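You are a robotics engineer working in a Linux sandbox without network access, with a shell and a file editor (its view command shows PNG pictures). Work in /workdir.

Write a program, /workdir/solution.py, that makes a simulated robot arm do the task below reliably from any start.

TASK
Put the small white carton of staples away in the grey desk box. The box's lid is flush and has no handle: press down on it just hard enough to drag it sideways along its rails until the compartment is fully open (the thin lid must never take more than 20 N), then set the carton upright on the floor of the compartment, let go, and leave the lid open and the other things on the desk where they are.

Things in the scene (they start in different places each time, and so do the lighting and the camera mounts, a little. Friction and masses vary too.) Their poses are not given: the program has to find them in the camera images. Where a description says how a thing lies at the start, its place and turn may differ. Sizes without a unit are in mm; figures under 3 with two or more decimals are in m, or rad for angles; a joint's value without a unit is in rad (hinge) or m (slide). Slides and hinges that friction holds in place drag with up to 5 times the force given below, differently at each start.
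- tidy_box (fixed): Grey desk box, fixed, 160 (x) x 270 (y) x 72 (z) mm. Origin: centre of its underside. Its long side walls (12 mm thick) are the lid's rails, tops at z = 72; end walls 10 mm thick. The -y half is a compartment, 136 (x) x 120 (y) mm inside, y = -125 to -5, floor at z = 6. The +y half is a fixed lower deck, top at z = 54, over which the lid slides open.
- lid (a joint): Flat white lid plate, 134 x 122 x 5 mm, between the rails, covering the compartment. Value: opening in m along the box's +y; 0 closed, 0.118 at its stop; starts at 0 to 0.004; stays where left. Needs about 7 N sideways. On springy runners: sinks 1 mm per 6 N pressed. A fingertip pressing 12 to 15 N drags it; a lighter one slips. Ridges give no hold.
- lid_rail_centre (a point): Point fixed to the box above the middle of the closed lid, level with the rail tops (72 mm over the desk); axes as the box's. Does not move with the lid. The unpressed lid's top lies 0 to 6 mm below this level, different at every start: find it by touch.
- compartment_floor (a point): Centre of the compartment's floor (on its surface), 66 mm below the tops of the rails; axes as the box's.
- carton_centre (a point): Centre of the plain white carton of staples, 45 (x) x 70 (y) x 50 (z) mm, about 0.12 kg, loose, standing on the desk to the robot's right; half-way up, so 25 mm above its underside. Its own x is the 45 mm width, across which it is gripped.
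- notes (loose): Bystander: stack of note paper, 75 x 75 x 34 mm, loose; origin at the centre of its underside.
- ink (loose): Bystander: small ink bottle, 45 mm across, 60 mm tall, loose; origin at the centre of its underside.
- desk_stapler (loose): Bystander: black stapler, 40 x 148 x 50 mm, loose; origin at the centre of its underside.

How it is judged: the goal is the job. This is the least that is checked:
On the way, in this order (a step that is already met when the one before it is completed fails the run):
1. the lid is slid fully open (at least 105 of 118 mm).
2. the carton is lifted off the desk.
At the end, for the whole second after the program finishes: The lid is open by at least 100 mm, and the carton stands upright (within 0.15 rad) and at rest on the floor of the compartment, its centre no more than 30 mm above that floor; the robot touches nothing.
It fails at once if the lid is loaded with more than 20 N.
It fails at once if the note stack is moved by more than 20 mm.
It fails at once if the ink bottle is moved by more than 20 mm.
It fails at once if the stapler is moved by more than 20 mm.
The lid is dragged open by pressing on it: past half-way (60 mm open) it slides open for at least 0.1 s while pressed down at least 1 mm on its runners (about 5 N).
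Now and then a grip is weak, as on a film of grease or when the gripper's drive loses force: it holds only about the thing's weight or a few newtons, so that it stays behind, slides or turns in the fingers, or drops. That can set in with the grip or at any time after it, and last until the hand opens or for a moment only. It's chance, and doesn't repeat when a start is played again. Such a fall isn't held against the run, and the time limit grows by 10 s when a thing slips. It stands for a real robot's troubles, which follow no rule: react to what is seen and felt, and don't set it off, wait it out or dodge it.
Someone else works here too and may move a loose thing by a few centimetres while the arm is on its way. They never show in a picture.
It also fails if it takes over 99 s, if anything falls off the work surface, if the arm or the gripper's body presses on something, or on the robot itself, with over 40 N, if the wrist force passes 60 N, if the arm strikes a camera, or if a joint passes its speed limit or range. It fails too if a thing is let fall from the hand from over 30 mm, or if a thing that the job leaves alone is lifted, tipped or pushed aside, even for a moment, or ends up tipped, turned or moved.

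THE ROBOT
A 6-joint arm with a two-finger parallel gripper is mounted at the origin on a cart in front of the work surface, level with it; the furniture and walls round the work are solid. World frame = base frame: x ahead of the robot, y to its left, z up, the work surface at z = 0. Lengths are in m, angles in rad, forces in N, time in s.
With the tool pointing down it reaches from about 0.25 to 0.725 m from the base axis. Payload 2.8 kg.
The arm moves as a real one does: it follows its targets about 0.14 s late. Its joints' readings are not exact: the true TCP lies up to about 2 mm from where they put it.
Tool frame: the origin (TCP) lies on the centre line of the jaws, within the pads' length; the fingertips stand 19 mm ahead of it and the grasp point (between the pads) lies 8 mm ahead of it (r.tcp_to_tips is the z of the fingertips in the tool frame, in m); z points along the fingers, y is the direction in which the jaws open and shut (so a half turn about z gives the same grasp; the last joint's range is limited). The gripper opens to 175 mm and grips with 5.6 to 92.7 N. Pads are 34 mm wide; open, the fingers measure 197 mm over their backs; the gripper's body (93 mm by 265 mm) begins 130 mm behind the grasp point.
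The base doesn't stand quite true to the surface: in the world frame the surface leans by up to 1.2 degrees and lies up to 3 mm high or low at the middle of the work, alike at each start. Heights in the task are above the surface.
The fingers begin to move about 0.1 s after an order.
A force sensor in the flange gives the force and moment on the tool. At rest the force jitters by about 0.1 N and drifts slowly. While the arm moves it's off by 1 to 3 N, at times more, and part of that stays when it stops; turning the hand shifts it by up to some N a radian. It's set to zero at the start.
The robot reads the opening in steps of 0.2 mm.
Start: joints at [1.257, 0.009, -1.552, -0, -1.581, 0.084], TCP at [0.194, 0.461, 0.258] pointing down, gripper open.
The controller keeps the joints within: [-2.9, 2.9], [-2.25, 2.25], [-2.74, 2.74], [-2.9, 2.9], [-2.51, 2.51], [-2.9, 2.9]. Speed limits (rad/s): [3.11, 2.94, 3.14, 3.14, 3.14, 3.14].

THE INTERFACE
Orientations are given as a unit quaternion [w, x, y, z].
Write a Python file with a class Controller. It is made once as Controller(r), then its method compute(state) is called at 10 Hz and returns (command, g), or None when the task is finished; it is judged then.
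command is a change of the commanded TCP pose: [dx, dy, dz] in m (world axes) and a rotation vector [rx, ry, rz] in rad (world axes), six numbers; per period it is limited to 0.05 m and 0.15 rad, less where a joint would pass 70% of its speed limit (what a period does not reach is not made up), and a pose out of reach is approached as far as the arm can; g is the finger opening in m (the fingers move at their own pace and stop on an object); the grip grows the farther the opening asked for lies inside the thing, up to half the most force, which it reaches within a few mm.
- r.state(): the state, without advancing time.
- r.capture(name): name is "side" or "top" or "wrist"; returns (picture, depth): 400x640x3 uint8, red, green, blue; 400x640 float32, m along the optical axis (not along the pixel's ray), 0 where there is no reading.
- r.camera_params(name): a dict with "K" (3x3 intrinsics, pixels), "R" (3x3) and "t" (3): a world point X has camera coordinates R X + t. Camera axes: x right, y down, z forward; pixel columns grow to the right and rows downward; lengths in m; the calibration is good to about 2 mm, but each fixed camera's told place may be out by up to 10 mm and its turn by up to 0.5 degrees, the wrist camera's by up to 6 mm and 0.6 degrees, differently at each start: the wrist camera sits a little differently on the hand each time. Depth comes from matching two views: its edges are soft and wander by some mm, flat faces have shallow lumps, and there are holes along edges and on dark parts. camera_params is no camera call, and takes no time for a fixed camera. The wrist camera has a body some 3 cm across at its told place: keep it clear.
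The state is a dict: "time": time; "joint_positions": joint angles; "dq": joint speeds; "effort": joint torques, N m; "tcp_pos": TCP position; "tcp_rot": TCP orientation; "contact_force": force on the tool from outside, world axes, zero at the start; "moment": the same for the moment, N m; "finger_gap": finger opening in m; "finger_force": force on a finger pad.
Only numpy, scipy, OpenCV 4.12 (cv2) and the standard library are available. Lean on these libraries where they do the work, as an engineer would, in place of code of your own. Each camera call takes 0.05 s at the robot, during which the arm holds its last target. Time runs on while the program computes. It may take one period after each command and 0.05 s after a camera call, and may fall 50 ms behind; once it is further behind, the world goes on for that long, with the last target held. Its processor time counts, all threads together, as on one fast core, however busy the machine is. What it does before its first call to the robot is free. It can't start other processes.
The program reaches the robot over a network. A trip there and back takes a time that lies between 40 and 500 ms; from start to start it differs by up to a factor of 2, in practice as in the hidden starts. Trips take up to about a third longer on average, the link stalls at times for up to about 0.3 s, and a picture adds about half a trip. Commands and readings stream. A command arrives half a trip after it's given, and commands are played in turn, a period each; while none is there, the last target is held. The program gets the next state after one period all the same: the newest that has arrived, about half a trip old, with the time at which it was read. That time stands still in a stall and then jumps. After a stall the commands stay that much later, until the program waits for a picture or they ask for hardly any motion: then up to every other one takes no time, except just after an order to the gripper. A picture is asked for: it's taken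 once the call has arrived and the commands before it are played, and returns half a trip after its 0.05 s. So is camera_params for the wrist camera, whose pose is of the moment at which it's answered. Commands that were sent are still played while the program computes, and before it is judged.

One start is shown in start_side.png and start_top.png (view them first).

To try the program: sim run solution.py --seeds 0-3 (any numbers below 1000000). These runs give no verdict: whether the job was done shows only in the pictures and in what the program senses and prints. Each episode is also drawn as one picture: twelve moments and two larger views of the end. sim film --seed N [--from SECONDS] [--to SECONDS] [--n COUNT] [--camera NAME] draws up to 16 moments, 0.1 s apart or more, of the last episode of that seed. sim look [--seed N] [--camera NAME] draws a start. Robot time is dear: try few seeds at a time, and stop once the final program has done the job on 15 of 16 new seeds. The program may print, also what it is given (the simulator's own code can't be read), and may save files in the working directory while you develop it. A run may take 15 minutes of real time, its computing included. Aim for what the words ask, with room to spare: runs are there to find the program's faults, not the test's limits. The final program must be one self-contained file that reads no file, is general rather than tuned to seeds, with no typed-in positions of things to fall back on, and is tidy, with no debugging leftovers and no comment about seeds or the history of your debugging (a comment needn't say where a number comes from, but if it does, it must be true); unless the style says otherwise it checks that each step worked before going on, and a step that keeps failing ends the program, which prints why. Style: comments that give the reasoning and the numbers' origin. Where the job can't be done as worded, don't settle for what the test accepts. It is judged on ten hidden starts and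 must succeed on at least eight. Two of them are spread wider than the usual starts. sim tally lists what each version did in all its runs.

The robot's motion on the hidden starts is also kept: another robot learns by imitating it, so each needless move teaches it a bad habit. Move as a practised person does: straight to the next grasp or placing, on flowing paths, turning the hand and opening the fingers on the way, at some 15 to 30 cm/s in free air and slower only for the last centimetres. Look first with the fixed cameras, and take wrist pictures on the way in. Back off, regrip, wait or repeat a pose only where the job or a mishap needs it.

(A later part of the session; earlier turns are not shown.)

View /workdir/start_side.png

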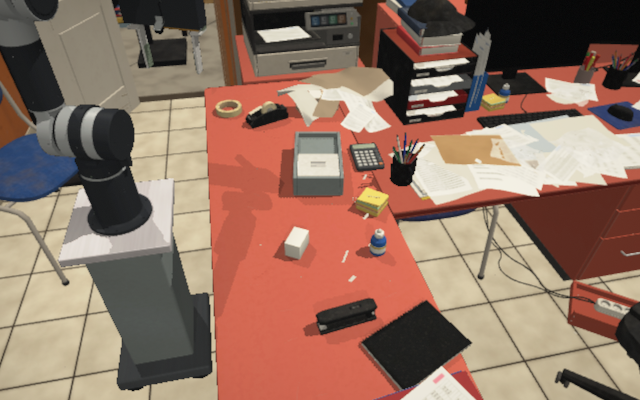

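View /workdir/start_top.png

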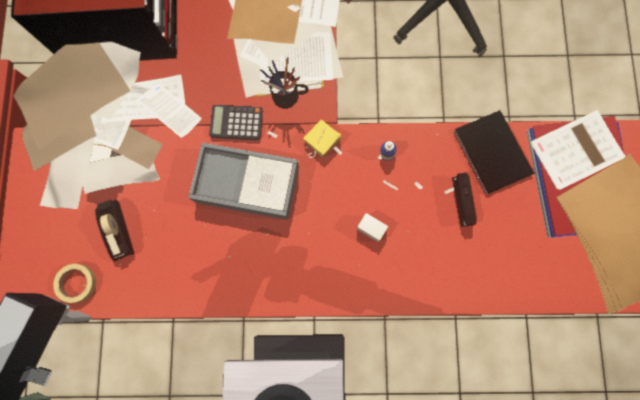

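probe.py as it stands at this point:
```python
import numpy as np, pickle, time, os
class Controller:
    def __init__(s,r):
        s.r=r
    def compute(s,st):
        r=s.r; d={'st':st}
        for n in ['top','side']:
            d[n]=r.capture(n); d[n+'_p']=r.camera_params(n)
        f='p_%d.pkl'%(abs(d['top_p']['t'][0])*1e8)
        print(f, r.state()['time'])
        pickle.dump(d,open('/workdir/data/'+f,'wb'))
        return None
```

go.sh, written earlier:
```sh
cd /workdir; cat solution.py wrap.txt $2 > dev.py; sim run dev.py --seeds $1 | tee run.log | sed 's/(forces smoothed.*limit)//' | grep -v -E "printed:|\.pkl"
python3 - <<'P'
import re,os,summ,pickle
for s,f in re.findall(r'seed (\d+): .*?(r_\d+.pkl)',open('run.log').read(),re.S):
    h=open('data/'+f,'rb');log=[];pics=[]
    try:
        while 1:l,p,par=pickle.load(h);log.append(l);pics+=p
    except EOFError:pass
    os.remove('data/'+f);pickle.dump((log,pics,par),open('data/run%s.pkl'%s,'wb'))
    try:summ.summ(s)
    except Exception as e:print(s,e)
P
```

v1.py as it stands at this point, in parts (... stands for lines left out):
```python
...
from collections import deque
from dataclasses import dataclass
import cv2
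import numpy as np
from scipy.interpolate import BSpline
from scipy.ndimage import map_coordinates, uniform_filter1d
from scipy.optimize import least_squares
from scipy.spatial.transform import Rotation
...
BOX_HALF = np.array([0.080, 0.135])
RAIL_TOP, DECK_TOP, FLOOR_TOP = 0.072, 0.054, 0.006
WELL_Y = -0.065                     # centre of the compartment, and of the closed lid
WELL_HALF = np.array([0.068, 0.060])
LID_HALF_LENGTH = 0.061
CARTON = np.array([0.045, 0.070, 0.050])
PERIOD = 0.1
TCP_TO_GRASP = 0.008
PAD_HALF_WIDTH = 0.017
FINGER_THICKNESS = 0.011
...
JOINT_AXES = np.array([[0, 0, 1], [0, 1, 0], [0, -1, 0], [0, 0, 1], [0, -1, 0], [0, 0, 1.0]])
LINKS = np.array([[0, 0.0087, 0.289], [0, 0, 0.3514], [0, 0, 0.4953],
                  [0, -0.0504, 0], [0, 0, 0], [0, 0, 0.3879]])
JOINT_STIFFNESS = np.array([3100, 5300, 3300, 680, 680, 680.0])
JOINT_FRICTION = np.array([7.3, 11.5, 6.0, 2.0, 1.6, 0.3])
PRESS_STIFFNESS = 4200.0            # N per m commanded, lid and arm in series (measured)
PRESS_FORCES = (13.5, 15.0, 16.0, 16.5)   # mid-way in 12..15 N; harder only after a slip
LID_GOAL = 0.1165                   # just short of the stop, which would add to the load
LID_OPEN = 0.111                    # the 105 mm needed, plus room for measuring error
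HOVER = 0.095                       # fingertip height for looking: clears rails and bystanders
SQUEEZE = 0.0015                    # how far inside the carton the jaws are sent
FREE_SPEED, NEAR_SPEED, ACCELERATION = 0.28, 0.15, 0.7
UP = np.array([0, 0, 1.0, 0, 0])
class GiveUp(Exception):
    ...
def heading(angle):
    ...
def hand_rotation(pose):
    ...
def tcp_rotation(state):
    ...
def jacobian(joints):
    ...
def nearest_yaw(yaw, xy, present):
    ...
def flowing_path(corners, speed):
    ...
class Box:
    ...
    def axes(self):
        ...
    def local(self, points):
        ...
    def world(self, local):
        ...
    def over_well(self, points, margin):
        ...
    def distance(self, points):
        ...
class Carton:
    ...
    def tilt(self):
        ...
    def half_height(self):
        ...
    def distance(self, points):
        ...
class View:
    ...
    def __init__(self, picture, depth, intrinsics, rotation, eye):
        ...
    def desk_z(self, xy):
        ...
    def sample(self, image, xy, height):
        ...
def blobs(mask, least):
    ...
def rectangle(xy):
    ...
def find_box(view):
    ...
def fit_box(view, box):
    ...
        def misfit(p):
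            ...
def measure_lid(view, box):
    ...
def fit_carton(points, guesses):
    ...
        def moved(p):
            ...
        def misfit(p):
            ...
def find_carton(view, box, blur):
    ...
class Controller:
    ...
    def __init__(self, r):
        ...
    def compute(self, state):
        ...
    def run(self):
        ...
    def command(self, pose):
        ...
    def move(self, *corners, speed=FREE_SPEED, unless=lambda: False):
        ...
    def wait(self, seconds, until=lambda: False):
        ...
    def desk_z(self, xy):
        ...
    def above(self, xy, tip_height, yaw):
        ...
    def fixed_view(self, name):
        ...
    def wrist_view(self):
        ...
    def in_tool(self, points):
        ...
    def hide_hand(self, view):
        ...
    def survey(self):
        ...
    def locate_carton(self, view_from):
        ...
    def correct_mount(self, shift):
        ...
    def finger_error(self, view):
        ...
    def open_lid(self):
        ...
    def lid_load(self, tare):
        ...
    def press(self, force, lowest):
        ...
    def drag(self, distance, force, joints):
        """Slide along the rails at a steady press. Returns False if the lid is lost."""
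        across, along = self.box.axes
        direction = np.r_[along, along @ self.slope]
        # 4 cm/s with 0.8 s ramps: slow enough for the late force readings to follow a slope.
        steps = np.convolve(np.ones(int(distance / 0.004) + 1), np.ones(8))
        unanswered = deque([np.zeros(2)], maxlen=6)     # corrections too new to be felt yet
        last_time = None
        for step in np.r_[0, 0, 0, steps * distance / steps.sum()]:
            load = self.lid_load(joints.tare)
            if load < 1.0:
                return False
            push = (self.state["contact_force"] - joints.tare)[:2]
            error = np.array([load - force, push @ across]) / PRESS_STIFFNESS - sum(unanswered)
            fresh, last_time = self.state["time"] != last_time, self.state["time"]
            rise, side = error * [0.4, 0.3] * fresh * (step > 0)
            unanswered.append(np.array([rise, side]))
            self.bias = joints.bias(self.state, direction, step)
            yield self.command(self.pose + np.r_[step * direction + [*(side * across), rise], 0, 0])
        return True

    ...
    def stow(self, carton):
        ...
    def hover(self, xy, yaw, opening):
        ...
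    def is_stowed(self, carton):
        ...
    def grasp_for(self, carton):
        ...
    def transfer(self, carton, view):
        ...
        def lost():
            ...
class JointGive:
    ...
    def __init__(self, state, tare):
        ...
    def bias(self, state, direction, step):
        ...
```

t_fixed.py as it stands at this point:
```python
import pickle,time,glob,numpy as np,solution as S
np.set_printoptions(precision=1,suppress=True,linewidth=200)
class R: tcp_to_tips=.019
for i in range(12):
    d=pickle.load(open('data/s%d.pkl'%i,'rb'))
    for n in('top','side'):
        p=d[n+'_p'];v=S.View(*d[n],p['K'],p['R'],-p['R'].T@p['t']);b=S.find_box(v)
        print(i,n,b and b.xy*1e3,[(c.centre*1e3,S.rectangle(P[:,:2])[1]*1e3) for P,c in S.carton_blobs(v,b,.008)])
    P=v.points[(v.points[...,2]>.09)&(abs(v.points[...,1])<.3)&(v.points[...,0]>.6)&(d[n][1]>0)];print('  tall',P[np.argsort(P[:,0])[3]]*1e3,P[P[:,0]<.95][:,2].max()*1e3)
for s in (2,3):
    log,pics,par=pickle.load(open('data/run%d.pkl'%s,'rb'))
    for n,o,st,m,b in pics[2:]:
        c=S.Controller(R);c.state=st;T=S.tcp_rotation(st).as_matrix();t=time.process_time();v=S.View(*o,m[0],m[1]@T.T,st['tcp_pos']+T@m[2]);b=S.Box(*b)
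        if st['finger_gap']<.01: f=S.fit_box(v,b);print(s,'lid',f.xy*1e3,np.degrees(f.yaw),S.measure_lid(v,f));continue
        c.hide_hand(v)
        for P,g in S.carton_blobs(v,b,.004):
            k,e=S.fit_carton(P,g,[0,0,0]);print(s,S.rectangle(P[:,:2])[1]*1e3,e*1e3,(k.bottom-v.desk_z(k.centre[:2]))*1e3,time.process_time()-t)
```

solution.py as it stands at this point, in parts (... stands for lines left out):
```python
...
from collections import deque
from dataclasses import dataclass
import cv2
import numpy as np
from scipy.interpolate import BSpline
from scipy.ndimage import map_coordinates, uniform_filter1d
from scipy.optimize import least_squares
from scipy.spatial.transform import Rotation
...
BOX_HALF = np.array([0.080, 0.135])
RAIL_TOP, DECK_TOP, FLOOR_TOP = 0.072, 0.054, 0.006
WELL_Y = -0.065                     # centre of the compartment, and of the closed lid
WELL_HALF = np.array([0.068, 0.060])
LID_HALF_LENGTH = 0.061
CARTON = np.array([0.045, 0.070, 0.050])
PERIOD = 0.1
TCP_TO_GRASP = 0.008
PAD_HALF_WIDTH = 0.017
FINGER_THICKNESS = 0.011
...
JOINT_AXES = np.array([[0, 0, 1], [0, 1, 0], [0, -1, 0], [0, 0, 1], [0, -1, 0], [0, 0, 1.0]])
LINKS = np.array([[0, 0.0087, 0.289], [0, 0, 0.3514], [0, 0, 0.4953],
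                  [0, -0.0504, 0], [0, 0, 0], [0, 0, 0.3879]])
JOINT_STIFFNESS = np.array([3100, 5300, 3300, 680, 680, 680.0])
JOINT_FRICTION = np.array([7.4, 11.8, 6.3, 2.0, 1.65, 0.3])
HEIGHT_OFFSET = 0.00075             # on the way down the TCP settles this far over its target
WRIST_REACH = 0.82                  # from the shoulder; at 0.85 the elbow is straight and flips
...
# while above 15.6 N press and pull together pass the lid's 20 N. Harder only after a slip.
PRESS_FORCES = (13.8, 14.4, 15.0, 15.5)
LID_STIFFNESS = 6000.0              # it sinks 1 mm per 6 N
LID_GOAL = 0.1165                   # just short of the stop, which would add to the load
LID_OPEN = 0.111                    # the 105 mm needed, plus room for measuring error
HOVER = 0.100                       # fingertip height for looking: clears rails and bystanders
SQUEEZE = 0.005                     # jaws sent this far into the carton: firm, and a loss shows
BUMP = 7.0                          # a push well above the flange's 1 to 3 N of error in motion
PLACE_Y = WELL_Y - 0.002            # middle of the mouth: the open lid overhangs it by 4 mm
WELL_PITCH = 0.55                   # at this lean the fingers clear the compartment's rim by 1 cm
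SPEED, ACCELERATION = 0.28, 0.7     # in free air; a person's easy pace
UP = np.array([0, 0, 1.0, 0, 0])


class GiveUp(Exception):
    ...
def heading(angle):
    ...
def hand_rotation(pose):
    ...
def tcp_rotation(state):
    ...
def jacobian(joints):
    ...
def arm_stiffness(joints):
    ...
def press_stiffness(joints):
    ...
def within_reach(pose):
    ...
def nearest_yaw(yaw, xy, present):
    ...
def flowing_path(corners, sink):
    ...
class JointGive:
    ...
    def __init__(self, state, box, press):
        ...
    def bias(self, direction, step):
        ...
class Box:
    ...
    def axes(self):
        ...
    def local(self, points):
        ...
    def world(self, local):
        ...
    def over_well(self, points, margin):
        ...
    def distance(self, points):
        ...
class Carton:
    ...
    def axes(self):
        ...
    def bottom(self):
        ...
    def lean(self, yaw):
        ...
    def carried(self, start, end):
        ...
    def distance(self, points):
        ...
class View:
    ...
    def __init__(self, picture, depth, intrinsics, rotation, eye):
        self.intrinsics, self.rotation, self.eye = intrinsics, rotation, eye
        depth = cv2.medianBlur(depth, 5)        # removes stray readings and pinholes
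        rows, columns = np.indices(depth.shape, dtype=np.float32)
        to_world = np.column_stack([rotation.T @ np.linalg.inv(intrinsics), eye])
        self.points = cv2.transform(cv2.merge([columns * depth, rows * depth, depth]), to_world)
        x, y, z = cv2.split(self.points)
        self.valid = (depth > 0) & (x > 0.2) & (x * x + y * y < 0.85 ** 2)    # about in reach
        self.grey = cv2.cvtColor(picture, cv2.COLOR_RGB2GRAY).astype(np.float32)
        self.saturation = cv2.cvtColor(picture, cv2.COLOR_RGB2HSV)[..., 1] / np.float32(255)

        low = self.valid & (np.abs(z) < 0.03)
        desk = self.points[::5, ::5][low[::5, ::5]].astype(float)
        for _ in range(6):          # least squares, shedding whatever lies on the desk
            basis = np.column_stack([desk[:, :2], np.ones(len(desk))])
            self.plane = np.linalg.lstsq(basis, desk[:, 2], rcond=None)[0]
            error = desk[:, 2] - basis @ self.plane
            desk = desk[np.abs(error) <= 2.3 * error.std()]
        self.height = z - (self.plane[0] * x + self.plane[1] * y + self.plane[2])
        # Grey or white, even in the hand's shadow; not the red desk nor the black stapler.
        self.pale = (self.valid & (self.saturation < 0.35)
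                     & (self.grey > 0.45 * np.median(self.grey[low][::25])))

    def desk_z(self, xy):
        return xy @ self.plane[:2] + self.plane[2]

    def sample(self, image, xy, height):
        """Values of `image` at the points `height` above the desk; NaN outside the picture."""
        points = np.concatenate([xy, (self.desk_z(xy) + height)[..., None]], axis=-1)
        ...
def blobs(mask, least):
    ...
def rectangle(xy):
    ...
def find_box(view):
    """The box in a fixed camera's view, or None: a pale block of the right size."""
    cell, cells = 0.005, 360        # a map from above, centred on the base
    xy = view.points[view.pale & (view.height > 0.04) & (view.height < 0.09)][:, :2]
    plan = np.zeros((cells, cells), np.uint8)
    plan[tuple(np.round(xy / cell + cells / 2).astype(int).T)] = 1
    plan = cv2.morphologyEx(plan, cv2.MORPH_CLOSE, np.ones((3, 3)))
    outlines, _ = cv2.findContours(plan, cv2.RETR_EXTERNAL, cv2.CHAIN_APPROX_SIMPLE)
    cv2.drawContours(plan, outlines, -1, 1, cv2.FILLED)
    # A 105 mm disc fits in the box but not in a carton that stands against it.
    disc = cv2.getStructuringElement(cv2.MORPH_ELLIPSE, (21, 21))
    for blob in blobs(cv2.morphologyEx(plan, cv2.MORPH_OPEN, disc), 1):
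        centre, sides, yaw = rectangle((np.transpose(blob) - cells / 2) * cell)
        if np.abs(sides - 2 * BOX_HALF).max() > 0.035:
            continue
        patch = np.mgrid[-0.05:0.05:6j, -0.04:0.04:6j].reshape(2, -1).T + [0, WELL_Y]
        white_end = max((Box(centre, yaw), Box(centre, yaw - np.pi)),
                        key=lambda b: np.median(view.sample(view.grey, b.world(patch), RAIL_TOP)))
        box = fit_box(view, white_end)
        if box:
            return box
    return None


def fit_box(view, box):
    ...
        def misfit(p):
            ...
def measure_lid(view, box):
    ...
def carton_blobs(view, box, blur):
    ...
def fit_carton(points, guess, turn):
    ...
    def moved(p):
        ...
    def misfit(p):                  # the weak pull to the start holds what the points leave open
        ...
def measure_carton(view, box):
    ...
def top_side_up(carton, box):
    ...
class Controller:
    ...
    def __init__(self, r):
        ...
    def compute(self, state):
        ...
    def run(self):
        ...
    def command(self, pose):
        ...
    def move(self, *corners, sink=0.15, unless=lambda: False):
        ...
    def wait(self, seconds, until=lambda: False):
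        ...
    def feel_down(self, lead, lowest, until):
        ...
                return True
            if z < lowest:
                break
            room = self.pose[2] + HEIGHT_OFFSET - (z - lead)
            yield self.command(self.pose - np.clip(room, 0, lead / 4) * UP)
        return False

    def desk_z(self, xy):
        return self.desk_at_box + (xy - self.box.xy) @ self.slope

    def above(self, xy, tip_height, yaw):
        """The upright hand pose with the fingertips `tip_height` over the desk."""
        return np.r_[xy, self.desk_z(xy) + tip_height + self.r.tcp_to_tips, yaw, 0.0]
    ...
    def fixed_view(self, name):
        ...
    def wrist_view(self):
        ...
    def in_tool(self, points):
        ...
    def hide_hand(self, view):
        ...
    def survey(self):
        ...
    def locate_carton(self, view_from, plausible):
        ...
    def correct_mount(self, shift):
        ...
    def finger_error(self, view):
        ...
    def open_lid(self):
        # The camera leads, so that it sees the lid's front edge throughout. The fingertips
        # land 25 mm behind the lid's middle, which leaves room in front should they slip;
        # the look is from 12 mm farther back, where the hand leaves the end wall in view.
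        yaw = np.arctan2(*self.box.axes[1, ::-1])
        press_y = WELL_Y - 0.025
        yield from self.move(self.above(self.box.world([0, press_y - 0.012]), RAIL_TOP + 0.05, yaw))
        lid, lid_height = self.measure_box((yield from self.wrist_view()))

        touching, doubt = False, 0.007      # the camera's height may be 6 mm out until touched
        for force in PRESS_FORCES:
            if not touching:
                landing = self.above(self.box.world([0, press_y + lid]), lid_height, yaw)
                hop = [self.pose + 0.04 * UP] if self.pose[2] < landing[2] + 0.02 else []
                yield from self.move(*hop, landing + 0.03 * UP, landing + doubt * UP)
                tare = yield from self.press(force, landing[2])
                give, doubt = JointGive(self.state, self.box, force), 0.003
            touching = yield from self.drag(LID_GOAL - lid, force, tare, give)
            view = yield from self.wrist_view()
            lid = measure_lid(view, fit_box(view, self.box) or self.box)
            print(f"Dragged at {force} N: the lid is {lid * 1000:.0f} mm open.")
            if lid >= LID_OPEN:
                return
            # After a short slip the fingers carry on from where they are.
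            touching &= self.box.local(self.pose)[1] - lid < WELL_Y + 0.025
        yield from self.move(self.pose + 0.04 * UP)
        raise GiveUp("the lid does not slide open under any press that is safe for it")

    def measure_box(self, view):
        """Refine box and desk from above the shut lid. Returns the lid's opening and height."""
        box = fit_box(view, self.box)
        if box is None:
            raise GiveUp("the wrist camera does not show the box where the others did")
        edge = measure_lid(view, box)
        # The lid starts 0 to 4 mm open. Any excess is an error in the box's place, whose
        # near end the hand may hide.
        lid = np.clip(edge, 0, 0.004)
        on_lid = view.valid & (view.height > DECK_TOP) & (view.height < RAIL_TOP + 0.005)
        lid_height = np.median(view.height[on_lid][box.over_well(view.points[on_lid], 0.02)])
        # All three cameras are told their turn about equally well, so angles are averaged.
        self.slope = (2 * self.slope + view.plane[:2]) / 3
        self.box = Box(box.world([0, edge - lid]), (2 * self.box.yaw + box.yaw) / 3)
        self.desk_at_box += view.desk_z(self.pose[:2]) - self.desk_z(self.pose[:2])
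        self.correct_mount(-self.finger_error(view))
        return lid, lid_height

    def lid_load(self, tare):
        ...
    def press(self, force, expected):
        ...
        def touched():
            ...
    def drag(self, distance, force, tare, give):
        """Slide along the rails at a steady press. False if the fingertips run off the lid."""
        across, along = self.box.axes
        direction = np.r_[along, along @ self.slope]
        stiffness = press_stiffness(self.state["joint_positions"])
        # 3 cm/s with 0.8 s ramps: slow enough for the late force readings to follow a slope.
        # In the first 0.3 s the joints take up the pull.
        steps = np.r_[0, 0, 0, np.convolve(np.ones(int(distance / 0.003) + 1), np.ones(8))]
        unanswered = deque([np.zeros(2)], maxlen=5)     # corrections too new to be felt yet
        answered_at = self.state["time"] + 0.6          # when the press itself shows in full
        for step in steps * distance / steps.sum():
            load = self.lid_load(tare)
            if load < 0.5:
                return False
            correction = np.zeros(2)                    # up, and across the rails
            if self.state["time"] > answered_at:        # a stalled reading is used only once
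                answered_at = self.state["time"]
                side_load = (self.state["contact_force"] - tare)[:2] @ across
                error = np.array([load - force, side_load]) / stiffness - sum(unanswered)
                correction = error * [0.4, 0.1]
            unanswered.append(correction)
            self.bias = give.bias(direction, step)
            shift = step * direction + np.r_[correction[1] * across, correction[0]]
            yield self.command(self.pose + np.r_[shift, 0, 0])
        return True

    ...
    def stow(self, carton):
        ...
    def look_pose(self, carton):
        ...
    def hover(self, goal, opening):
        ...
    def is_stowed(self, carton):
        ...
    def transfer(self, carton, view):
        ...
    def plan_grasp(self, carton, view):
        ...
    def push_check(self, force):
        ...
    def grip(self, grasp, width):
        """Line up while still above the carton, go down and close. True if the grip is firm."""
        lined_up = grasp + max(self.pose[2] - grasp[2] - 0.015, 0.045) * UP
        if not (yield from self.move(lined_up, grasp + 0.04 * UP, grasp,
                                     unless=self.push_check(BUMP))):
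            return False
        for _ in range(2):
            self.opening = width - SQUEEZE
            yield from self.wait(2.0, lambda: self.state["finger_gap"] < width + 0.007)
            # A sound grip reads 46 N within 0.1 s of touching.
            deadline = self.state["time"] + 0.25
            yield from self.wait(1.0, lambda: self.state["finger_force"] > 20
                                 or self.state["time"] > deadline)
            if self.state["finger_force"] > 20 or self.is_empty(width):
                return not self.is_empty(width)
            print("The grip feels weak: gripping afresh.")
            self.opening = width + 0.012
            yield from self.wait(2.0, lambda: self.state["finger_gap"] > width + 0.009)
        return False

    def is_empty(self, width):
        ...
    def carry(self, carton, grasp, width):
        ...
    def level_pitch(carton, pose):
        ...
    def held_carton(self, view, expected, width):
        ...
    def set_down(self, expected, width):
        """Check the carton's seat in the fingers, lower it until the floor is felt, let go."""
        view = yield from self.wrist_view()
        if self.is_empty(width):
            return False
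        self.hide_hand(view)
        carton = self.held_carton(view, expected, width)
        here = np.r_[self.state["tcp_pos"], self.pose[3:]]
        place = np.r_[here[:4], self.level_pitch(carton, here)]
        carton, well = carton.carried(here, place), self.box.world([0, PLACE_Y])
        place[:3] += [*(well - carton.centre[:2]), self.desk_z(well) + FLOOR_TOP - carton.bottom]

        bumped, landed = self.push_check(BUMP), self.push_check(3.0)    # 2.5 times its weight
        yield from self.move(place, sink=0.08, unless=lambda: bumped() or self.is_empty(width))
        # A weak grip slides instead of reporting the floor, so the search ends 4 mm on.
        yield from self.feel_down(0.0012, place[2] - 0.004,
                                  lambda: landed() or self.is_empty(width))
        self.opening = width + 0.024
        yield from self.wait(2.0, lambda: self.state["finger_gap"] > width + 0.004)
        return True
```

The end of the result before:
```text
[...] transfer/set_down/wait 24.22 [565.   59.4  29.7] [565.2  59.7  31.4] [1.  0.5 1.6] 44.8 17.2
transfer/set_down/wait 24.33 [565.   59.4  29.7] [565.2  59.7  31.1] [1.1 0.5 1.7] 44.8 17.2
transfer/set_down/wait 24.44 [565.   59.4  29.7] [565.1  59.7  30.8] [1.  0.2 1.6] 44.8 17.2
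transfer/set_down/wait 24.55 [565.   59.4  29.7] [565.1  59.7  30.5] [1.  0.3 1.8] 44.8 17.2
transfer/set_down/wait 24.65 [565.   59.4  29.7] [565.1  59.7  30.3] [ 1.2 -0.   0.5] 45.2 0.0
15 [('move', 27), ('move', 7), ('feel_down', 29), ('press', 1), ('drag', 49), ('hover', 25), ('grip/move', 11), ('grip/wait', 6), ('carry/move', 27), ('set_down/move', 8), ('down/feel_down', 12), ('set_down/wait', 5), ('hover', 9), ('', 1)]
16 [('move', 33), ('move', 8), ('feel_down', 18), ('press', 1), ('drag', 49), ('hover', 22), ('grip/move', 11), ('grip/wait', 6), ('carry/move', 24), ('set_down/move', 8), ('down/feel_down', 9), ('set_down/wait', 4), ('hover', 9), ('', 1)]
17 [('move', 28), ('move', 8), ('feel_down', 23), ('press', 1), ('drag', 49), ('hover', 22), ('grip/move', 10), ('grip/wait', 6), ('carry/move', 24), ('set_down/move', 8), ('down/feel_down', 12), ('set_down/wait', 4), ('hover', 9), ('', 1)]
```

```bash
cd /workdir; python3 - <<'E'
s=open('solution.py').read()
def rep(a,b,n=1):
    global s
    assert s.count(a)==n,a
    s=s.replace(a,b)
rep("self.push_check(3.0)    # 2.5 times its weight","self.push_check(1.8)    # 1.5 times its weight")
rep("A weak grip slides instead of reporting the floor","A weak grip may slide before the floor is felt")
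rep('self.state["finger_force"] > 20','self.state["finger_force"] > FIRM',2)
rep("            # A sound grip reads 46 N within 0.1 s of touching.\n            deadline = self.state[\"time\"] + 0.25","            deadline = self.state[\"time\"] + 0.25        # a sound grip builds up in about 0.1 s")
rep("BUMP = 7.0 ","FIRM = 35.0                         # least pad force to lift with; a sound grip reads 46 N\nBUMP = 7.0 ")
open('solution.py','w').write(s)
E
sim run solution.py --seeds 100-107 | sed 's/(forces smoothed.*limit)//' | grep -v printed: | tee f1.log
```

```text
seed 100: ran (29.47 s)
  peaks : {'wrist_N': 18.87, 'joint_speed': 0.24}
    Dragged at 13.8 N: the lid is 117 mm open.
    The carton has slipped out of the fingers: looking for it again.
    Done: the lid is open and the carton stands in the compartment.
seed 101: ran (25.96 s)
  peaks : {'wrist_N': 19.73, 'joint_speed': 0.26}
    Dragged at 13.8 N: the lid is 115 mm open.
    Done: the lid is open and the carton stands in the compartment.
seed 102: ran (24.19 s)
  peaks : {'wrist_N': 18.69, 'joint_speed': 0.34}; upsets: ['carton was moved 26 mm at 12.9 s']
    Dragged at 13.8 N: the lid is 116 mm open.
    Done: the lid is open and the carton stands in the compartment.
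seed 103: ran (24.81 s)
  peaks : {'wrist_N': 18.68, 'joint_speed': 0.3}; upsets: ['carton was moved 18 mm at 4.8 s']
    Dragged at 13.8 N: the lid is 116 mm open.
    Done: the lid is open and the carton stands in the compartment.
seed 104: ran (24.29 s)
  peaks : {'wrist_N': 18.98, 'joint_speed': 0.34}
    Dragged at 13.8 N: the lid is 116 mm open.
    Done: the lid is open and the carton stands in the compartment.
seed 105: ran (25.48 s)
  peaks : {'wrist_N': 18.92, 'joint_speed': 0.25}; upsets: ['carton was moved 29 mm at 14.3 s']
    Dragged at 13.8 N: the lid is 116 mm open.
    Done: the lid is open and the carton stands in the compartment.
seed 106: stopped at 10.54 s: the force at the wrist passed 60 N (10.54 s)
  peaks : {'wrist_N': 60.68, 'joint_speed': 0.23}
seed 107: ran (24.99 s)
  peaks : {'wrist_N': 18.73, 'joint_speed': 0.3}
    Dragged at 13.8 N: the lid is 116 mm open.
    Done: the lid is open and the carton stands in the compartment.
seed 100 drawn, picture: /workdir/pics/film_47_100.png
seed 101 drawn, picture: /workdir/pics/film_47_101.png
seed 102 drawn, picture: /workdir/pics/film_47_102.png
seed 103 drawn, picture: /workdir/pics/film_47_103.png
seed 104 drawn, picture: /workdir/pics/film_47_104.png
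seed 105 drawn, picture: /workdir/pics/film_47_105.png
seed 106 drawn, picture: /workdir/pics/film_47_106.png
seed 107 drawn, picture: /workdir/pics/film_47_107.png
8 run
```

```bash
cd /workdir; bash go.sh 106-106; python3 - <<'E'
import pickle,numpy as np
np.set_printoptions(precision=1,suppress=True,linewidth=250)
log,pics,par=pickle.load(open('data/run106.pkl','rb'))
for tag,st,p,b,o in log[28:]:print(tag,'%.2f'%st['time'],p[:3]*1e3,b[:3]*1e3,st['tcp_pos']*1e3,st['contact_force'],'%.1f %.1f'%(st['finger_gap']*1e3,st['finger_force']))
E
```

View /workdir/pics/film_47_106.png

```text
seed 106: stopped at 10.58 s: the force at the wrist passed 60 N (10.58 s, 0.06 s of it while the program computed)
  peaks : {'wrist_N': 60.12, 'joint_speed': 0.23}
    mount [-0.2  0.6 -0. ]
    mount [ 0.  0. -3.]
seed 106 drawn, picture: /workdir/pics/film_48_106.png
1 run
S106 box [555.4 139.2] 179 press 2.5s Nmax 48.8 Fzmax 25.9 Nmin 8.3 Nmed 24.3 T 24.6 lat 7.9 |F| 51.0 travel 12.2 end 10.4
move 3.70 [516.2 266.4 144.8] [0. 0. 0.] [452.7 303.5 167.6] [ 3.1 -4.9 -0.9] 0.5 0.0
move 3.81 [528.4 259.  140.6] [0. 0. 0.] [462.9 296.8 163.6] [ 4.5 -5.1 -0.3] 0.5 0.0
move 3.90 [539.4 252.4 136.7] [0. 0. 0.] [466.1 295.1 162.5] [ 2.2 -3.7  0.3] 0.5 0.0
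move 4.00 [548.2 247.1 133.7] [0. 0. 0.] [474.4 291.5 160.9] [ 2.1 -4.4 -0.2] 0.5 0.0
move 4.11 [553.8 243.7 131.7] [0. 0. 0.] [487.2 283.9 156.4] [ 2.  -4.6  1. ] 0.5 0.0
move 4.20 [556.7 241.9 130.7] [0. 0. 0.] [498.5 276.9 152.1] [ 2.5 -6.4 -0. ] 0.5 0.0
move 4.30 [557.7 241.4 130.4] [0. 0. 0.] [510.9 269.3 147.7] [ 0.5 -6.   0.8] 0.5 0.0
move 4.40 [558.  241.2 130.3] [0. 0. 0.] [523.1 262.  143.5] [ 2.6 -5.7  0.9] 0.5 0.0
wrist_view/wait 4.50 [558.  241.2 130.3] [0. 0. 0.] [534.4 255.1 139.5] [ 2.8 -5.5 -0.8] 0.5 0.0
move 4.58 [558.  240.1 129.9] [0. 0. 0.] [542.4 250.2 136.5] [ 2.2 -6.6 -0.4] 0.5 0.0
move 5.25 [558.  235.7 128.2] [0. 0. 0.] [557.9 241.7 131.1] [ 1.2 -6.   0.6] 0.5 0.0
move 5.35 [558.1 226.  124.3] [0. 0. 0.] [558.  241.6 131. ] [ 1.2 -5.8  0.3] 0.5 0.0
move 5.44 [558.3 210.3 117.3] [0. 0. 0.] [558.1 241.5 130.9] [ 1.1 -5.7  0.3] 0.5 0.0
move 5.55 [558.4 192.5 107.8] [0. 0. 0.] [558.7 241.  130.9] [ 1.2 -5.5  0. ] 0.5 0.0
move 5.66 [558.6 177.5  97. ] [0. 0. 0.] [559.4 238.1 129.1] [ 1.6 -4.5  1.2] 0.5 0.0
move 5.73 [558.6 169.8  87.3] [0. 0. 0.] [558.8 232.5 125.9] [ 1.1 -4.6  0.3] 0.5 0.0
move 5.85 [558.7 167.9  81.6] [0. 0. 0.] [558.6 217.8 119.7] [ 1.3 -5.3  1. ] 0.5 0.0
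move 5.95 [558.7 167.7  79.7] [0. 0. 0.] [558.6 201.2 112.5] [ 2.  -7.3 -0.2] 0.5 0.0
move 6.05 [558.7 167.7  79.6] [0. 0. 0.] [559.1 186.4 104.1] [ 1.8 -7.1  0.2] 0.5 0.0
press/feel_down 6.14 [558.7 167.7  79.6] [0. 0. 0.] [559.  175.6  95.1] [ 1.9 -7.4 -0. ] 0.5 0.0
press/feel_down 6.26 [558.7 167.7  79.6] [0. 0. 0.] [559.1 169.1  87.1] [ 1.5 -7.3 -0.5] 0.5 0.0
press/feel_down 6.34 [558.7 167.7  79.6] [0. 0. 0.] [559.4 168.3  84.2] [ 1.9 -6.5  0. ] 0.5 0.0
press/feel_down 6.46 [558.7 167.7  78.8] [0. 0. 0.] [559.4 168.3  81.8] [ 1.5 -6.   0.3] 0.5 0.0
press/feel_down 6.56 [558.7 167.7  78. ] [0. 0. 0.] [559.3 168.2  81.1] [ 1.7 -6.4 -0.1] 0.5 0.0
press/feel_down 6.63 [558.7 167.7  77.2] [0. 0. 0.] [559.2 168.2  80.8] [ 1.7 -6.3  0.2] 0.5 0.0
press/feel_down 6.75 [558.7 167.7  76.6] [0. 0. 0.] [559.  168.1  80.5] [ 1.8 -6.1  0.2] 0.5 0.0
press/feel_down 6.86 [558.7 167.7  76.1] [0. 0. 0.] [559.  168.1  80. ] [ 1.7 -6.3  0.7] 0.5 0.0
press/feel_down 6.96 [558.7 167.7  75.3] [0. 0. 0.] [558.9 168.1  79.1] [ 2.  -6.3  0.6] 0.5 0.0
press/feel_down 7.04 [558.7 167.7  74.5] [0. 0. 0.] [558.8 168.1  78.4] [ 1.6 -6.2  0.6] 0.5 0.0
press/feel_down 7.13 [558.7 167.7  73.8] [0. 0. 0.] [558.8 168.   77.7] [ 1.6 -6.4  0.6] 0.5 0.0
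press/feel_down 7.21 [558.7 167.7  73.3] [0. 0. 0.] [558.8 168.1  77.2] [ 1.3 -6.1  0.8] 0.5 0.0
press/feel_down 7.36 [558.7 167.7  72.5] [0. 0. 0.] [558.8 168.1  76.4] [ 1.3 -5.7  0.8] 0.5 0.0
press/feel_down 7.46 [558.7 167.7  71.7] [0. 0. 0.] [558.8 168.   75.6] [ 1.6 -5.8  0.5] 0.5 0.0
press/feel_down 7.56 [558.7 167.7  71. ] [0. 0. 0.] [558.8 168.   74.8] [ 1.5 -5.7  0.1] 0.5 0.0
press/feel_down 7.66 [558.7 167.7  70.3] [0. 0. 0.] [558.8 168.   74.2] [ 1.5 -6.   0.8] 0.5 0.0
press/feel_down 7.76 [558.7 167.7  69.7] [0. 0. 0.] [558.8 168.1  73.6] [ 2.  -5.9  0.5] 0.5 0.0
press/feel_down 7.85 [558.7 167.7  69. ] [0. 0. 0.] [558.8 168.1  72.9] [ 1.7 -6.3  0.4] 0.5 0.0
press/feel_down 7.96 [558.7 167.7  68.2] [0. 0. 0.] [558.8 168.   72. ] [ 1.9 -5.7  0.3] 0.5 0.0
press/feel_down 8.01 [558.7 167.7  67.7] [0. 0. 0.] [558.8 168.   71.6] [ 1.7 -6.2  0.6] 0.5 0.0
press/feel_down 8.16 [558.7 167.7  66.9] [0. 0. 0.] [558.8 168.   70.6] [ 1.9 -6.1  0.5] 0.5 0.0
press/feel_down 8.23 [558.7 167.7  66.2] [0. 0. 0.] [558.8 168.1  70.1] [ 1.8 -6.1  0.5] 0.5 0.0
press/feel_down 8.35 [558.7 167.7  65.4] [0. 0. 0.] [558.8 168.1  69.3] [ 1.7 -6.   0.3] 0.5 0.0
press/feel_down 8.46 [558.7 167.7  64.7] [0. 0. 0.] [558.8 168.1  68.6] [ 1.7 -6.   0.6] 0.5 0.0
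press 8.56 [558.7 167.7  65.1] [0. 0. 0.] [558.8 168.   68.4] [ 0.3 -6.   8.3] 0.5 3.7
drag 8.64 [558.7 167.7  65.1] [0.5 0.2 1.3] [558.8 168.   68.3] [-1.5 -6.2 12.7] 0.5 6.0
drag 8.74 [558.7 167.7  65.1] [ 0.4 -1.3  2.4] [558.8 168.   68.3] [-3.5 -6.3 18.3] 0.5 8.8
drag 8.86 [558.7 167.7  65.1] [-0.1 -3.   2.1] [558.8 168.   68.3] [-5.5 -6.7 24.3] 0.5 11.8
drag 8.95 [558.6 167.4  65.1] [-0.1 -3.   2.1] [558.8 168.   68.3] [-5.5 -6.6 24.3] 0.5 11.8
drag 9.06 [558.6 166.6  65.1] [-0.1 -3.   2.1] [558.8 168.   68.3] [-5.7 -6.4 24.3] 0.5 11.8
drag 9.14 [558.6 165.5  65.1] [-0.1 -3.   2.1] [558.8 168.   68.3] [-6.1 -3.6 26.4] 0.5 12.9
drag 9.24 [558.6 164.   65.1] [-0.1 -3.   2.1] [558.8 168.   68.3] [-5.8  0.7 25.7] 0.5 12.5
drag 9.32 [558.4 162.2  66.2] [-0.1 -3.   2.1] [558.8 168.   68.3] [-4.5  3.7 23.9] 0.5 11.7
drag 9.46 [558.1 160.   66.7] [-0.1 -3.   2.1] [558.8 167.9  68.3] [-5.4  9.6 23.3] 0.5 11.4
drag 9.56 [557.9 157.4  67.1] [-0.1 -3.   2.1] [558.8 167.9  68.3] [-5.1 12.  23.4] 0.5 11.3
drag 9.65 [557.7 154.4  67.2] [-0.1 -3.   2.1] [558.8 167.8  68.4] [-4.8 15.5 22.4] 0.5 10.8
drag 9.74 [557.7 151.5  66.5] [-0.1 -3.   2.1] [559.  166.7  68.4] [ 0.1  9.8 15. ] 0.5 7.4
drag 9.85 [557.7 148.5  65.7] [-0.1 -3.   2.1] [559.  163.6  68.4] [ 2.1  4.6 10.1] 0.5 5.1
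drag 9.95 [557.7 145.6  65.4] [-0.1 -3.   2.1] [558.8 160.3  68.4] [2.9 1.9 8.5] 0.5 4.2
drag 10.04 [557.6 142.6  66.3] [-0.1 -3.   2.2] [558.6 157.5  68.5] [ 2.8 13.   7.2] 0.5 8.7
drag 10.14 [557.5 139.6  67.8] [-0.1 -3.   2.2] [558.6 156.2  68.5] [ 0.8 18.6 10.6] 0.5 12.1
drag 10.24 [557.3 136.7  69.9] [-0.1 -3.   2.2] [558.6 156.   68.5] [-1.7 26.7 16. ] 0.5 17.5
drag 10.36 [557.1 133.7  71.9] [-0.1 -3.   2.2] [558.6 155.9  68.6] [-3.3 36.7 18. ] 0.5 22.3
drag 10.43 [556.9 130.8  73.2] [-0.1 -3.   2.2] [558.6 155.7  68.6] [-2.2 43.2 13.2] 0.5 24.4
```

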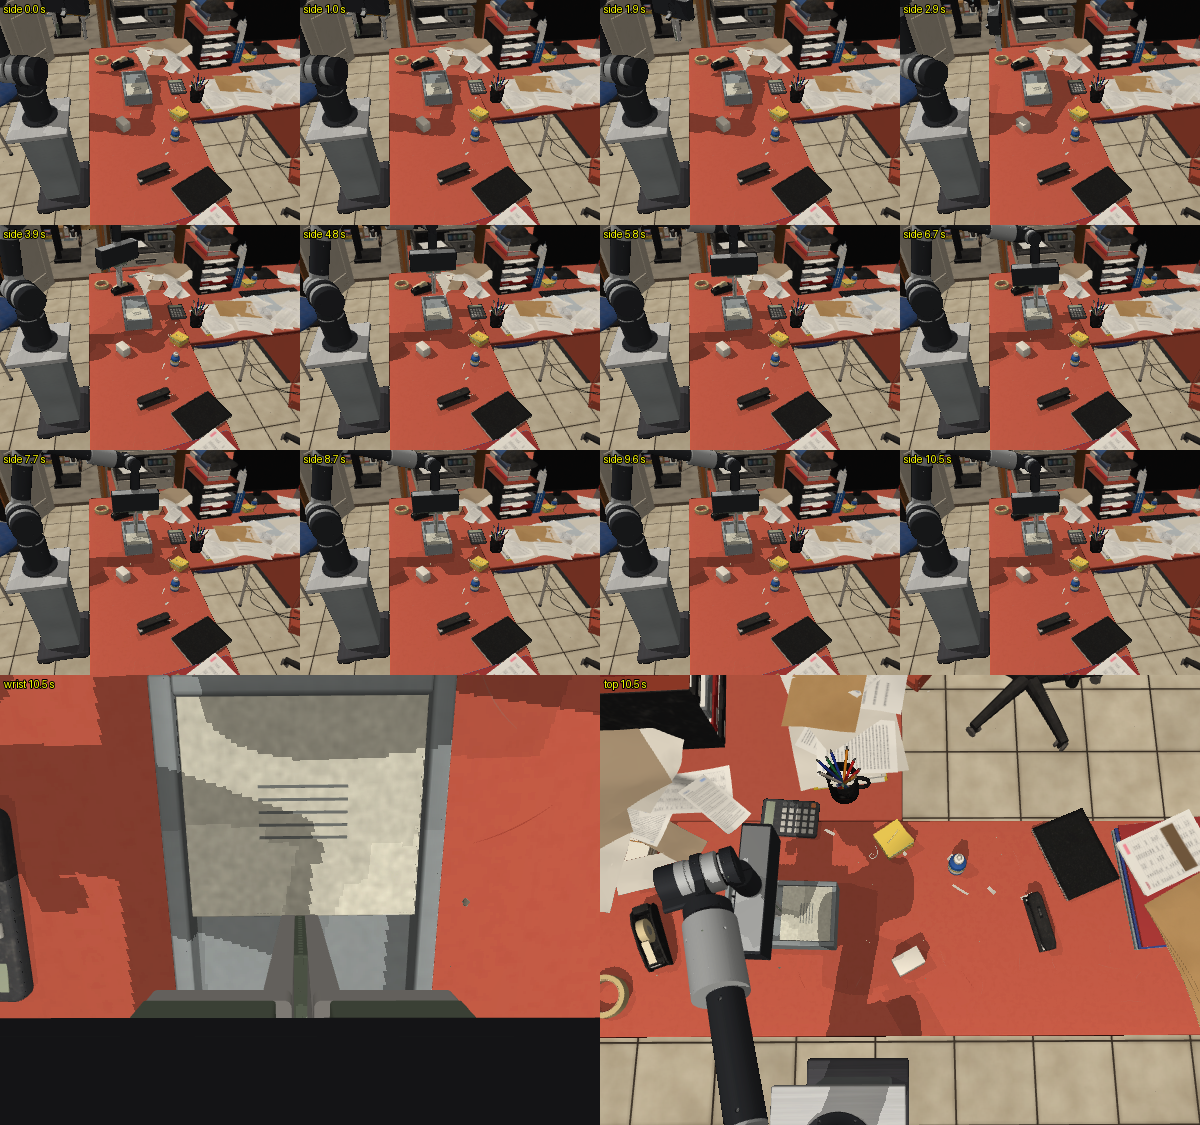

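```bash
cd /workdir; grep -c "lid_end" solution.py; python3 - <<'E'
s=open('solution.py').read()
def rep(a,b,n=1):
    global s
    assert s.count(a)==n,a
    s=s.replace(a,b)
def between(a,b,new):
    global s
    i=s.index(a); j=s.index(b,i); s=s[:i]+new+s[j:]
between("        patch = np.mgrid","        if box:",'''        # The lid's half is 12 to 18 mm higher than the deck's. Its whiteness is no guide:
        # the arm's shadow may lie on it.
        patch = np.mgrid[-0.05:0.05:12j, -0.04:0.04:12j].reshape(2, -1).T + [0, WELL_Y]
        box = fit_box(view, max(
            (Box(centre, yaw), Box(centre, yaw - np.pi)),
            key=lambda b: np.median(view.sample(view.height, b.world(patch), RAIL_TOP))))
''')
between("        # Grey or white, even","    def desk_z",'''        # Neutral leaves out the red desk; pale also the black stapler, but not white in shadow.
        self.neutral = self.valid & (self.saturation < 0.35)
        self.pale = self.neutral & (self.grey > 0.45 * np.median(self.grey[low][::25]))

''')
rep("view.points[view.pale & (view.height > 0.04)","view.points[view.neutral & (view.height > 0.04)")
rep("        # All three cameras are told",'''        if abs(edge - lid) > 0.02 or not lid_height > DECK_TOP + 0.007:
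            raise GiveUp("the wrist camera does not show a shut lid under the fingers")
        # All three cameras are told''')
rep('''            if load < 0.5:
                return False
''','''            push = (self.state["contact_force"] - tare)[:2]
            if load < 0.5 or np.linalg.norm(push) > 20:
                return False
''')
rep('''                side_load = (self.state["contact_force"] - tare)[:2] @ across
                error = np.array([load - force, side_load])''','''                error = np.array([load - force, push @ across])''')
rep('''"""Slide along the rails at a steady press. False if the fingertips run off the lid."""''','''"""Slide along the rails at a steady press. False if the fingertips run off the lid,
        or meet more resistance than their friction on it could explain."""''')
rep("# the look is from 12 mm","# the look is from 12 mm")
open('solution.py','w').write(s)
E
sim run probe.py --seeds 200-229 > probe.log; cat > t_all.py <<'E'
import re,os,glob,pickle,numpy as np,solution as S
np.set_printoptions(precision=0,suppress=True,linewidth=200)
for s,f in re.findall(r'seed (\d+):.*?(p_\d+.pkl)',open('probe.log').read(),re.S):
    if os.path.exists('data/'+f):os.rename('data/'+f,'data/s%s.pkl'%s)
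for f in sorted(glob.glob('data/s*.pkl'))+['data/run%d.pkl'%i for i in(12,13,14,15,16,17,106)]:
    d=pickle.load(open(f,'rb'))
    if 'run' in f:d={'top':d[1][0][1],'side':d[1][1][1],'top_p':d[2]['top'],'side_p':d[2]['side']}
    o=[f[5:-4]]
    for n in('top','side'):
        p=d[n+'_p'];v=S.View(*d[n],p['K'],p['R'],-p['R'].T@p['t']);b=S.find_box(v)
        if not b:o.append('NOBOX');continue
        patch=np.mgrid[-0.05:0.05:12j,-0.04:0.04:12j].reshape(2,-1).T+[0,-.065];h=lambda q:np.median(v.sample(v.height,b.world(q),.072))
        C=[(P,c) for P,c in S.carton_blobs(v,b,.008) if c.centre[1]<max(b.xy[1],0)]
        o+=['|',b.xy*1e3,'%.1f'%np.degrees(b.yaw),'dh %.0f'%((h(patch)-h(-patch))*1e3),len(C)]
        if C:
            P,c=C[0];q=c.centre[:2]+np.mgrid[-.012:.012:4j,-.012:.012:4j].reshape(2,-1).T
            o+=[c.centre[:2]*1e3,S.rectangle(P[:,:2])[1]*1e3,'y%.0f'%((c.rotation.as_euler('xyz',degrees=True)[2]+90)%180-90),'g%.2f s%.2f'%(v.sample(v.grey,q,.05).min()/np.median(v.grey[v.valid&(abs(v.height)<.01)]),v.sample(v.saturation,q,.05).max())]
    print(*o)
E
python3 t_all.py
```

```text
0
s0 | [583.   6.] -19.8 dh 16 1 [ 570. -355.] [46. 75.] y27 g1.88 s0.06 | [572.   8.] -19.3 dh 13 1 [ 557. -349.] [58. 88.] y41 g1.79 s0.06
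s1 | [584. 213.] 18.0 dh 18 1 [ 568. -258.] [49. 71.] y-21 g1.89 s0.12 | [594. 193.] 17.8 dh 18 1 [ 581. -266.] [51. 87.] y-21 g1.71 s0.13
s10 | [615.  18.] -14.2 dh 15 1 [ 534. -175.] [49. 72.] y13 g1.81 s0.09 | [610.  24.] -13.8 dh 19 1 [ 529. -153.] [ 53. 103.] y2 g1.49 s0.20
s11 | [433. 122.] -18.9 dh 13 1 [ 446. -318.] [48. 72.] y-8 g1.87 s0.08 | [444. 118.] -18.6 dh 9 1 [ 460. -304.] [46. 95.] y-2 g1.72 s0.10
s2 | [632.  92.] -16.5 dh 11 1 [ 486. -199.] [50. 66.] y-2 g1.84 s0.08 | [629.  95.] -16.2 dh 14 1 [ 488. -179.] [51. 94.] y6 g1.74 s0.05
s200 | [624.  80.] -12.9 dh 15 1 [ 430. -327.] [44. 74.] y-34 g1.78 s0.02 | [627.  88.] -13.1 dh 11 1 [ 438. -300.] [55. 85.] y-23 g1.51 s0.21
s201 | [633.  69.] 3.5 dh 12 1 [ 473. -246.] [52. 68.] y-41 g1.75 s0.04 | [639.  65.] 3.6 dh 11 1 [ 482. -239.] [58. 81.] y-41 g1.40 s0.22
s202 | [476.  11.] 7.6 dh 17 1 [ 572. -212.] [50. 76.] y33 g1.97 s0.09 | [470.  20.] 7.4 dh 21 1 [ 565. -188.] [56. 90.] y18 g1.43 s0.28
s203 | [582.  92.] -10.5 dh 14 1 [ 582. -241.] [51. 73.] y48 g1.90 s0.12 | [592.  82.] -11.2 dh 18 1 [ 591. -240.] [60. 74.] y49 g1.11 s0.54
s204 | [579.  94.] -11.2 dh 14 1 [ 629. -359.] [50. 74.] y2 g1.84 s0.04 | [567. 100.] -11.4 dh 10 2 [ 625. -351.] [50. 68.] y-13 g1.71 s0.04
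s205 | [495.  44.] -12.5 dh 15 1 [ 483. -299.] [47. 73.] y-27 g1.80 s0.11 | [492.  48.] -12.1 dh 20 1 [ 481. -283.] [56. 94.] y-32 g1.65 s0.20
s206 | [515.  12.] -7.1 dh 15 2 [ 580. -229.] [47. 71.] y46 g1.82 s0.12 | [522.  16.] -7.4 dh 18 1 [ 580. -218.] [46. 84.] y48 g1.64 s0.20
s207 | [606. 130.] 3.3 dh 16 1 [ 482. -270.] [53. 73.] y-5 g1.97 s0.09 | [610. 148.] 3.5 dh 15 1 [ 487. -245.] [48. 97.] y-11 g1.66 s0.07
s208 | [632.  17.] 1.8 dh 19 1 [ 514. -174.] [50. 71.] y-19 g1.87 s0.06 | [641.  15.] 1.9 dh 14 1 [ 525. -174.] [44. 75.] y-10 g1.77 s0.07
s209 | [534. 113.] -19.8 dh 15 1 [ 561. -168.] [51. 66.] y2 g1.96 s0.11 | [540. 116.] -19.8 dh 15 1 [ 571. -144.] [45. 91.] y-11 g1.60 s0.19
s210 | [528. -11.] 4.7 dh 16 1 [ 459. -371.] [48. 77.] y10 g1.94 s0.10 | [522.   5.] 4.9 dh 17 1 [ 459. -346.] [48. 87.] y5 g1.63 s0.15
s211 | [617. 175.] 5.6 dh 17 1 [ 609. -193.] [52. 76.] y43 g1.87 s0.05 | [620. 187.] 5.6 dh 14 1 [ 612. -167.] [66. 90.] y42 g1.36 s0.31
s212 | [561.  67.] 11.2 dh 18 1 [ 624. -334.] [51. 69.] y0 g1.86 s0.14 | [562.  73.] 11.4 dh 21 1 [ 624. -317.] [51. 90.] y5 g1.65 s0.16
s213 | [571. 137.] -3.9 dh 16 1 [ 399. -296.] [40. 68.] y-3 g1.88 s0.07 | [567. 117.] -4.4 dh 17 1 [ 397. -302.] [45. 81.] y0 g1.69 s0.11
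s214 | [500.  40.] 16.0 dh 17 1 [ 660. -200.] [47. 75.] y51 g1.78 s0.06 | [502.  51.] 16.4 dh 16 1 [ 668. -172.] [71. 78.] y57 g0.99 s0.59
s215 | [545. -24.] 13.8 dh 14 1 [ 604. -340.] [48. 73.] y-9 g1.90 s0.11 | [547. -24.] 14.6 dh 12 1 [ 609. -332.] [48. 82.] y-21 g1.62 s0.20
s216 | [495. 170.] 4.1 dh 16 1 [ 512. -352.] [46. 76.] y-0 g1.96 s0.09 | [496. 151.] 3.6 dh 13 1 [ 506. -354.] [51. 92.] y1 g1.66 s0.09
s217 | [592. 150.] 6.5 dh 16 1 [ 516. -161.] [48. 70.] y44 g1.91 s0.08 | [574. 129.] 6.5 dh 16 1 [ 499. -165.] [56. 97.] y24 g1.08 s0.55
s218 | [560.  83.] 5.3 dh 13 1 [ 566. -201.] [51. 73.] y6 g1.98 s0.06 | [560.  91.] 5.3 dh 16 1 [ 566. -184.] [47. 79.] y16 g1.74 s0.07
s219 | [570.  11.] 20.0 dh 12 1 [ 532. -374.] [48. 78.] y20 g1.71 s0.02 | [580.   8.] 19.4 dh 13 1 [ 541. -369.] [54. 92.] y17 g1.63 s0.06
s220 | [639.  58.] 16.9 dh 14 1 [ 467. -428.] [46. 77.] y-1 g1.79 s0.12 | [634.  54.] 16.9 dh 15 1 [ 463. -429.] [48. 90.] y0 g1.70 s0.09
s221 | [564. -58.] 6.4 dh 16 1 [ 628. -283.] [49. 70.] y2 g1.91 s0.10 | [574. -64.] 6.7 dh 13 1 [ 639. -281.] [53. 82.] y-5 g1.71 s0.08
s222 | [554. 222.] 15.1 dh 15 1 [ 488. -348.] [49. 73.] y-17 g1.88 s0.13 | [554. 225.] 14.8 dh 16 1 [ 481. -345.] [49. 86.] y-17 g1.76 s0.07
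s223 | [535. -20.] -7.6 dh 14 1 [ 482. -343.] [47. 75.] y4 g1.87 s0.09 | [531. -30.] -7.6 dh 14 1 [ 478. -343.] [52. 91.] y4 g1.68 s0.13
s224 | [600.  18.] -15.5 dh 13 1 [ 522. -307.] [49. 69.] y-6 g1.88 s0.16 | [596.  16.] -16.0 dh 9 1 [ 519. -291.] [48. 88.] y-10 g1.77 s0.15
s225 | [582. 164.] -11.2 dh 11 1 [ 675. -199.] [53. 70.] y-11 g1.94 s0.10 | [586. 165.] -10.8 dh 12 1 [ 683. -202.] [45. 97.] y-15 g1.66 s0.11
s226 | [635. 215.] 13.2 dh 14 1 [ 475. -254.] [43. 74.] y14 g1.83 s0.16 | [615. 211.] 12.9 dh 13 1 [ 455. -241.] [52. 92.] y11 g1.61 s0.15
s227 | [438. -29.] -5.4 dh 13 1 [ 550. -357.] [52. 68.] y-8 g1.88 s0.11 | [442. -29.] -5.3 dh 8 1 [ 560. -347.] [42. 87.] y-11 g1.74 s0.11
s228 | [518.  61.] -9.1 dh 15 1 [ 496. -314.] [49. 72.] y-5 g1.92 s0.12 | [516.  62.] -8.9 dh 14 1 [ 499. -298.] [46. 94.] y-7 g1.75 s0.14
s229 | [590. 218.] -7.8 dh 15 1 [ 605. -309.] [51. 75.] y10 g1.78 s0.14 | [585. 210.] -7.8 dh 14 2 [ 610. -312.] [56. 92.] y-6 g1.46 s0.32
s3 | [565. 144.] 3.3 dh 15 1 [ 527. -346.] [50. 70.] y-25 g1.84 s0.09 | [572. 147.] 3.1 dh 16 1 [ 533. -332.] [50. 80.] y-17 g1.75 s0.08
s4 | [583.  16.] -17.3 dh 17 1 [ 462. -251.] [44. 71.] y-2 g1.69 s0.03 | [584.  13.] -16.6 dh 14 1 [ 467. -252.] [47. 96.] y-7 g1.69 s0.07
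s5 | [634. 104.] -8.9 dh 14 1 [ 583. -355.] [54. 74.] y-14 g1.73 s0.02 | [626. 108.] -8.6 dh 16 1 [ 583. -343.] [49. 90.] y-16 g1.59 s0.05
s6 | [551.  68.] -4.8 dh 17 1 [ 435. -359.] [49. 73.] y-20 g1.73 s0.03 | [560.  75.] -5.1 dh 16 1 [ 441. -344.] [50. 94.] y-22 g1.74 s0.03
s7 | [454.  54.] -10.8 dh 12 1 [ 534. -315.] [54. 71.] y-29 g1.91 s0.07 | [445.  57.] -10.8 dh 10 1 [ 527. -300.] [53. 87.] y-25 g1.63 s0.04
s8 | [450. 102.] 11.4 dh 16 1 [ 461. -412.] [49. 70.] y-37 g1.60 s0.12 | [451. 101.] 11.3 dh 17 1 [ 457. -410.] [58. 74.] y-40 g1.30 s0.37
s9 | [595. 128.] 10.9 dh 17 1 [ 436. -323.] [52. 74.] y-42 g1.66 s0.14 | [572. 125.] 11.5 dh 16 1 [ 413. -321.] [59. 74.] y-35 g1.36 s0.29
run12 | [610.  69.] -13.2 dh 13 1 [ 515. -264.] [51. 75.] y-21 g1.88 s0.04 | [596.  64.] -12.6 dh 15 1 [ 502. -266.] [49. 84.] y-10 g1.68 s0.05
run13 | [609.  20.] -9.7 dh 15 1 [ 616. -258.] [55. 69.] y-11 g1.87 s0.06 | [596.  16.] -9.6 dh 17 1 [ 606. -253.] [48. 91.] y-14 g1.68 s0.05
run14 | [546. 136.] 14.8 dh 16 1 [ 426. -160.] [50. 74.] y21 g1.82 s0.07 | [544. 120.] 14.9 dh 17 1 [ 419. -167.] [49. 89.] y33 g1.64 s0.13
run15 | [496.  67.] -18.2 dh 16 1 [ 495. -324.] [50. 76.] y-15 g1.65 s0.01 | [495.  67.] -18.3 dh 15 1 [ 495. -313.] [47. 94.] y-10 g1.66 s0.06
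run16 | [633. -20.] -6.1 dh 19 1 [ 465. -279.] [51. 71.] y-13 g1.77 s0.01 | [640. -21.] -6.0 dh 18 1 [ 475. -268.] [49. 98.] y-11 g1.74 s0.08
run17 | [516.  84.] -5.4 dh 14 1 [ 418. -193.] [48. 70.] y-14 g1.90 s0.17 | [515.  70.] -5.4 dh 15 1 [ 420. -195.] [49. 92.] y-7 g1.75 s0.18
run106 | [556. 138.] -1.6 dh 13 1 [ 436. -178.] [50. 71.] y40 g1.13 s0.12 | [555. 140.] -1.3 dh 13 1 [ 438. -157.] [55. 87.] y27 g1.16 s0.24
```

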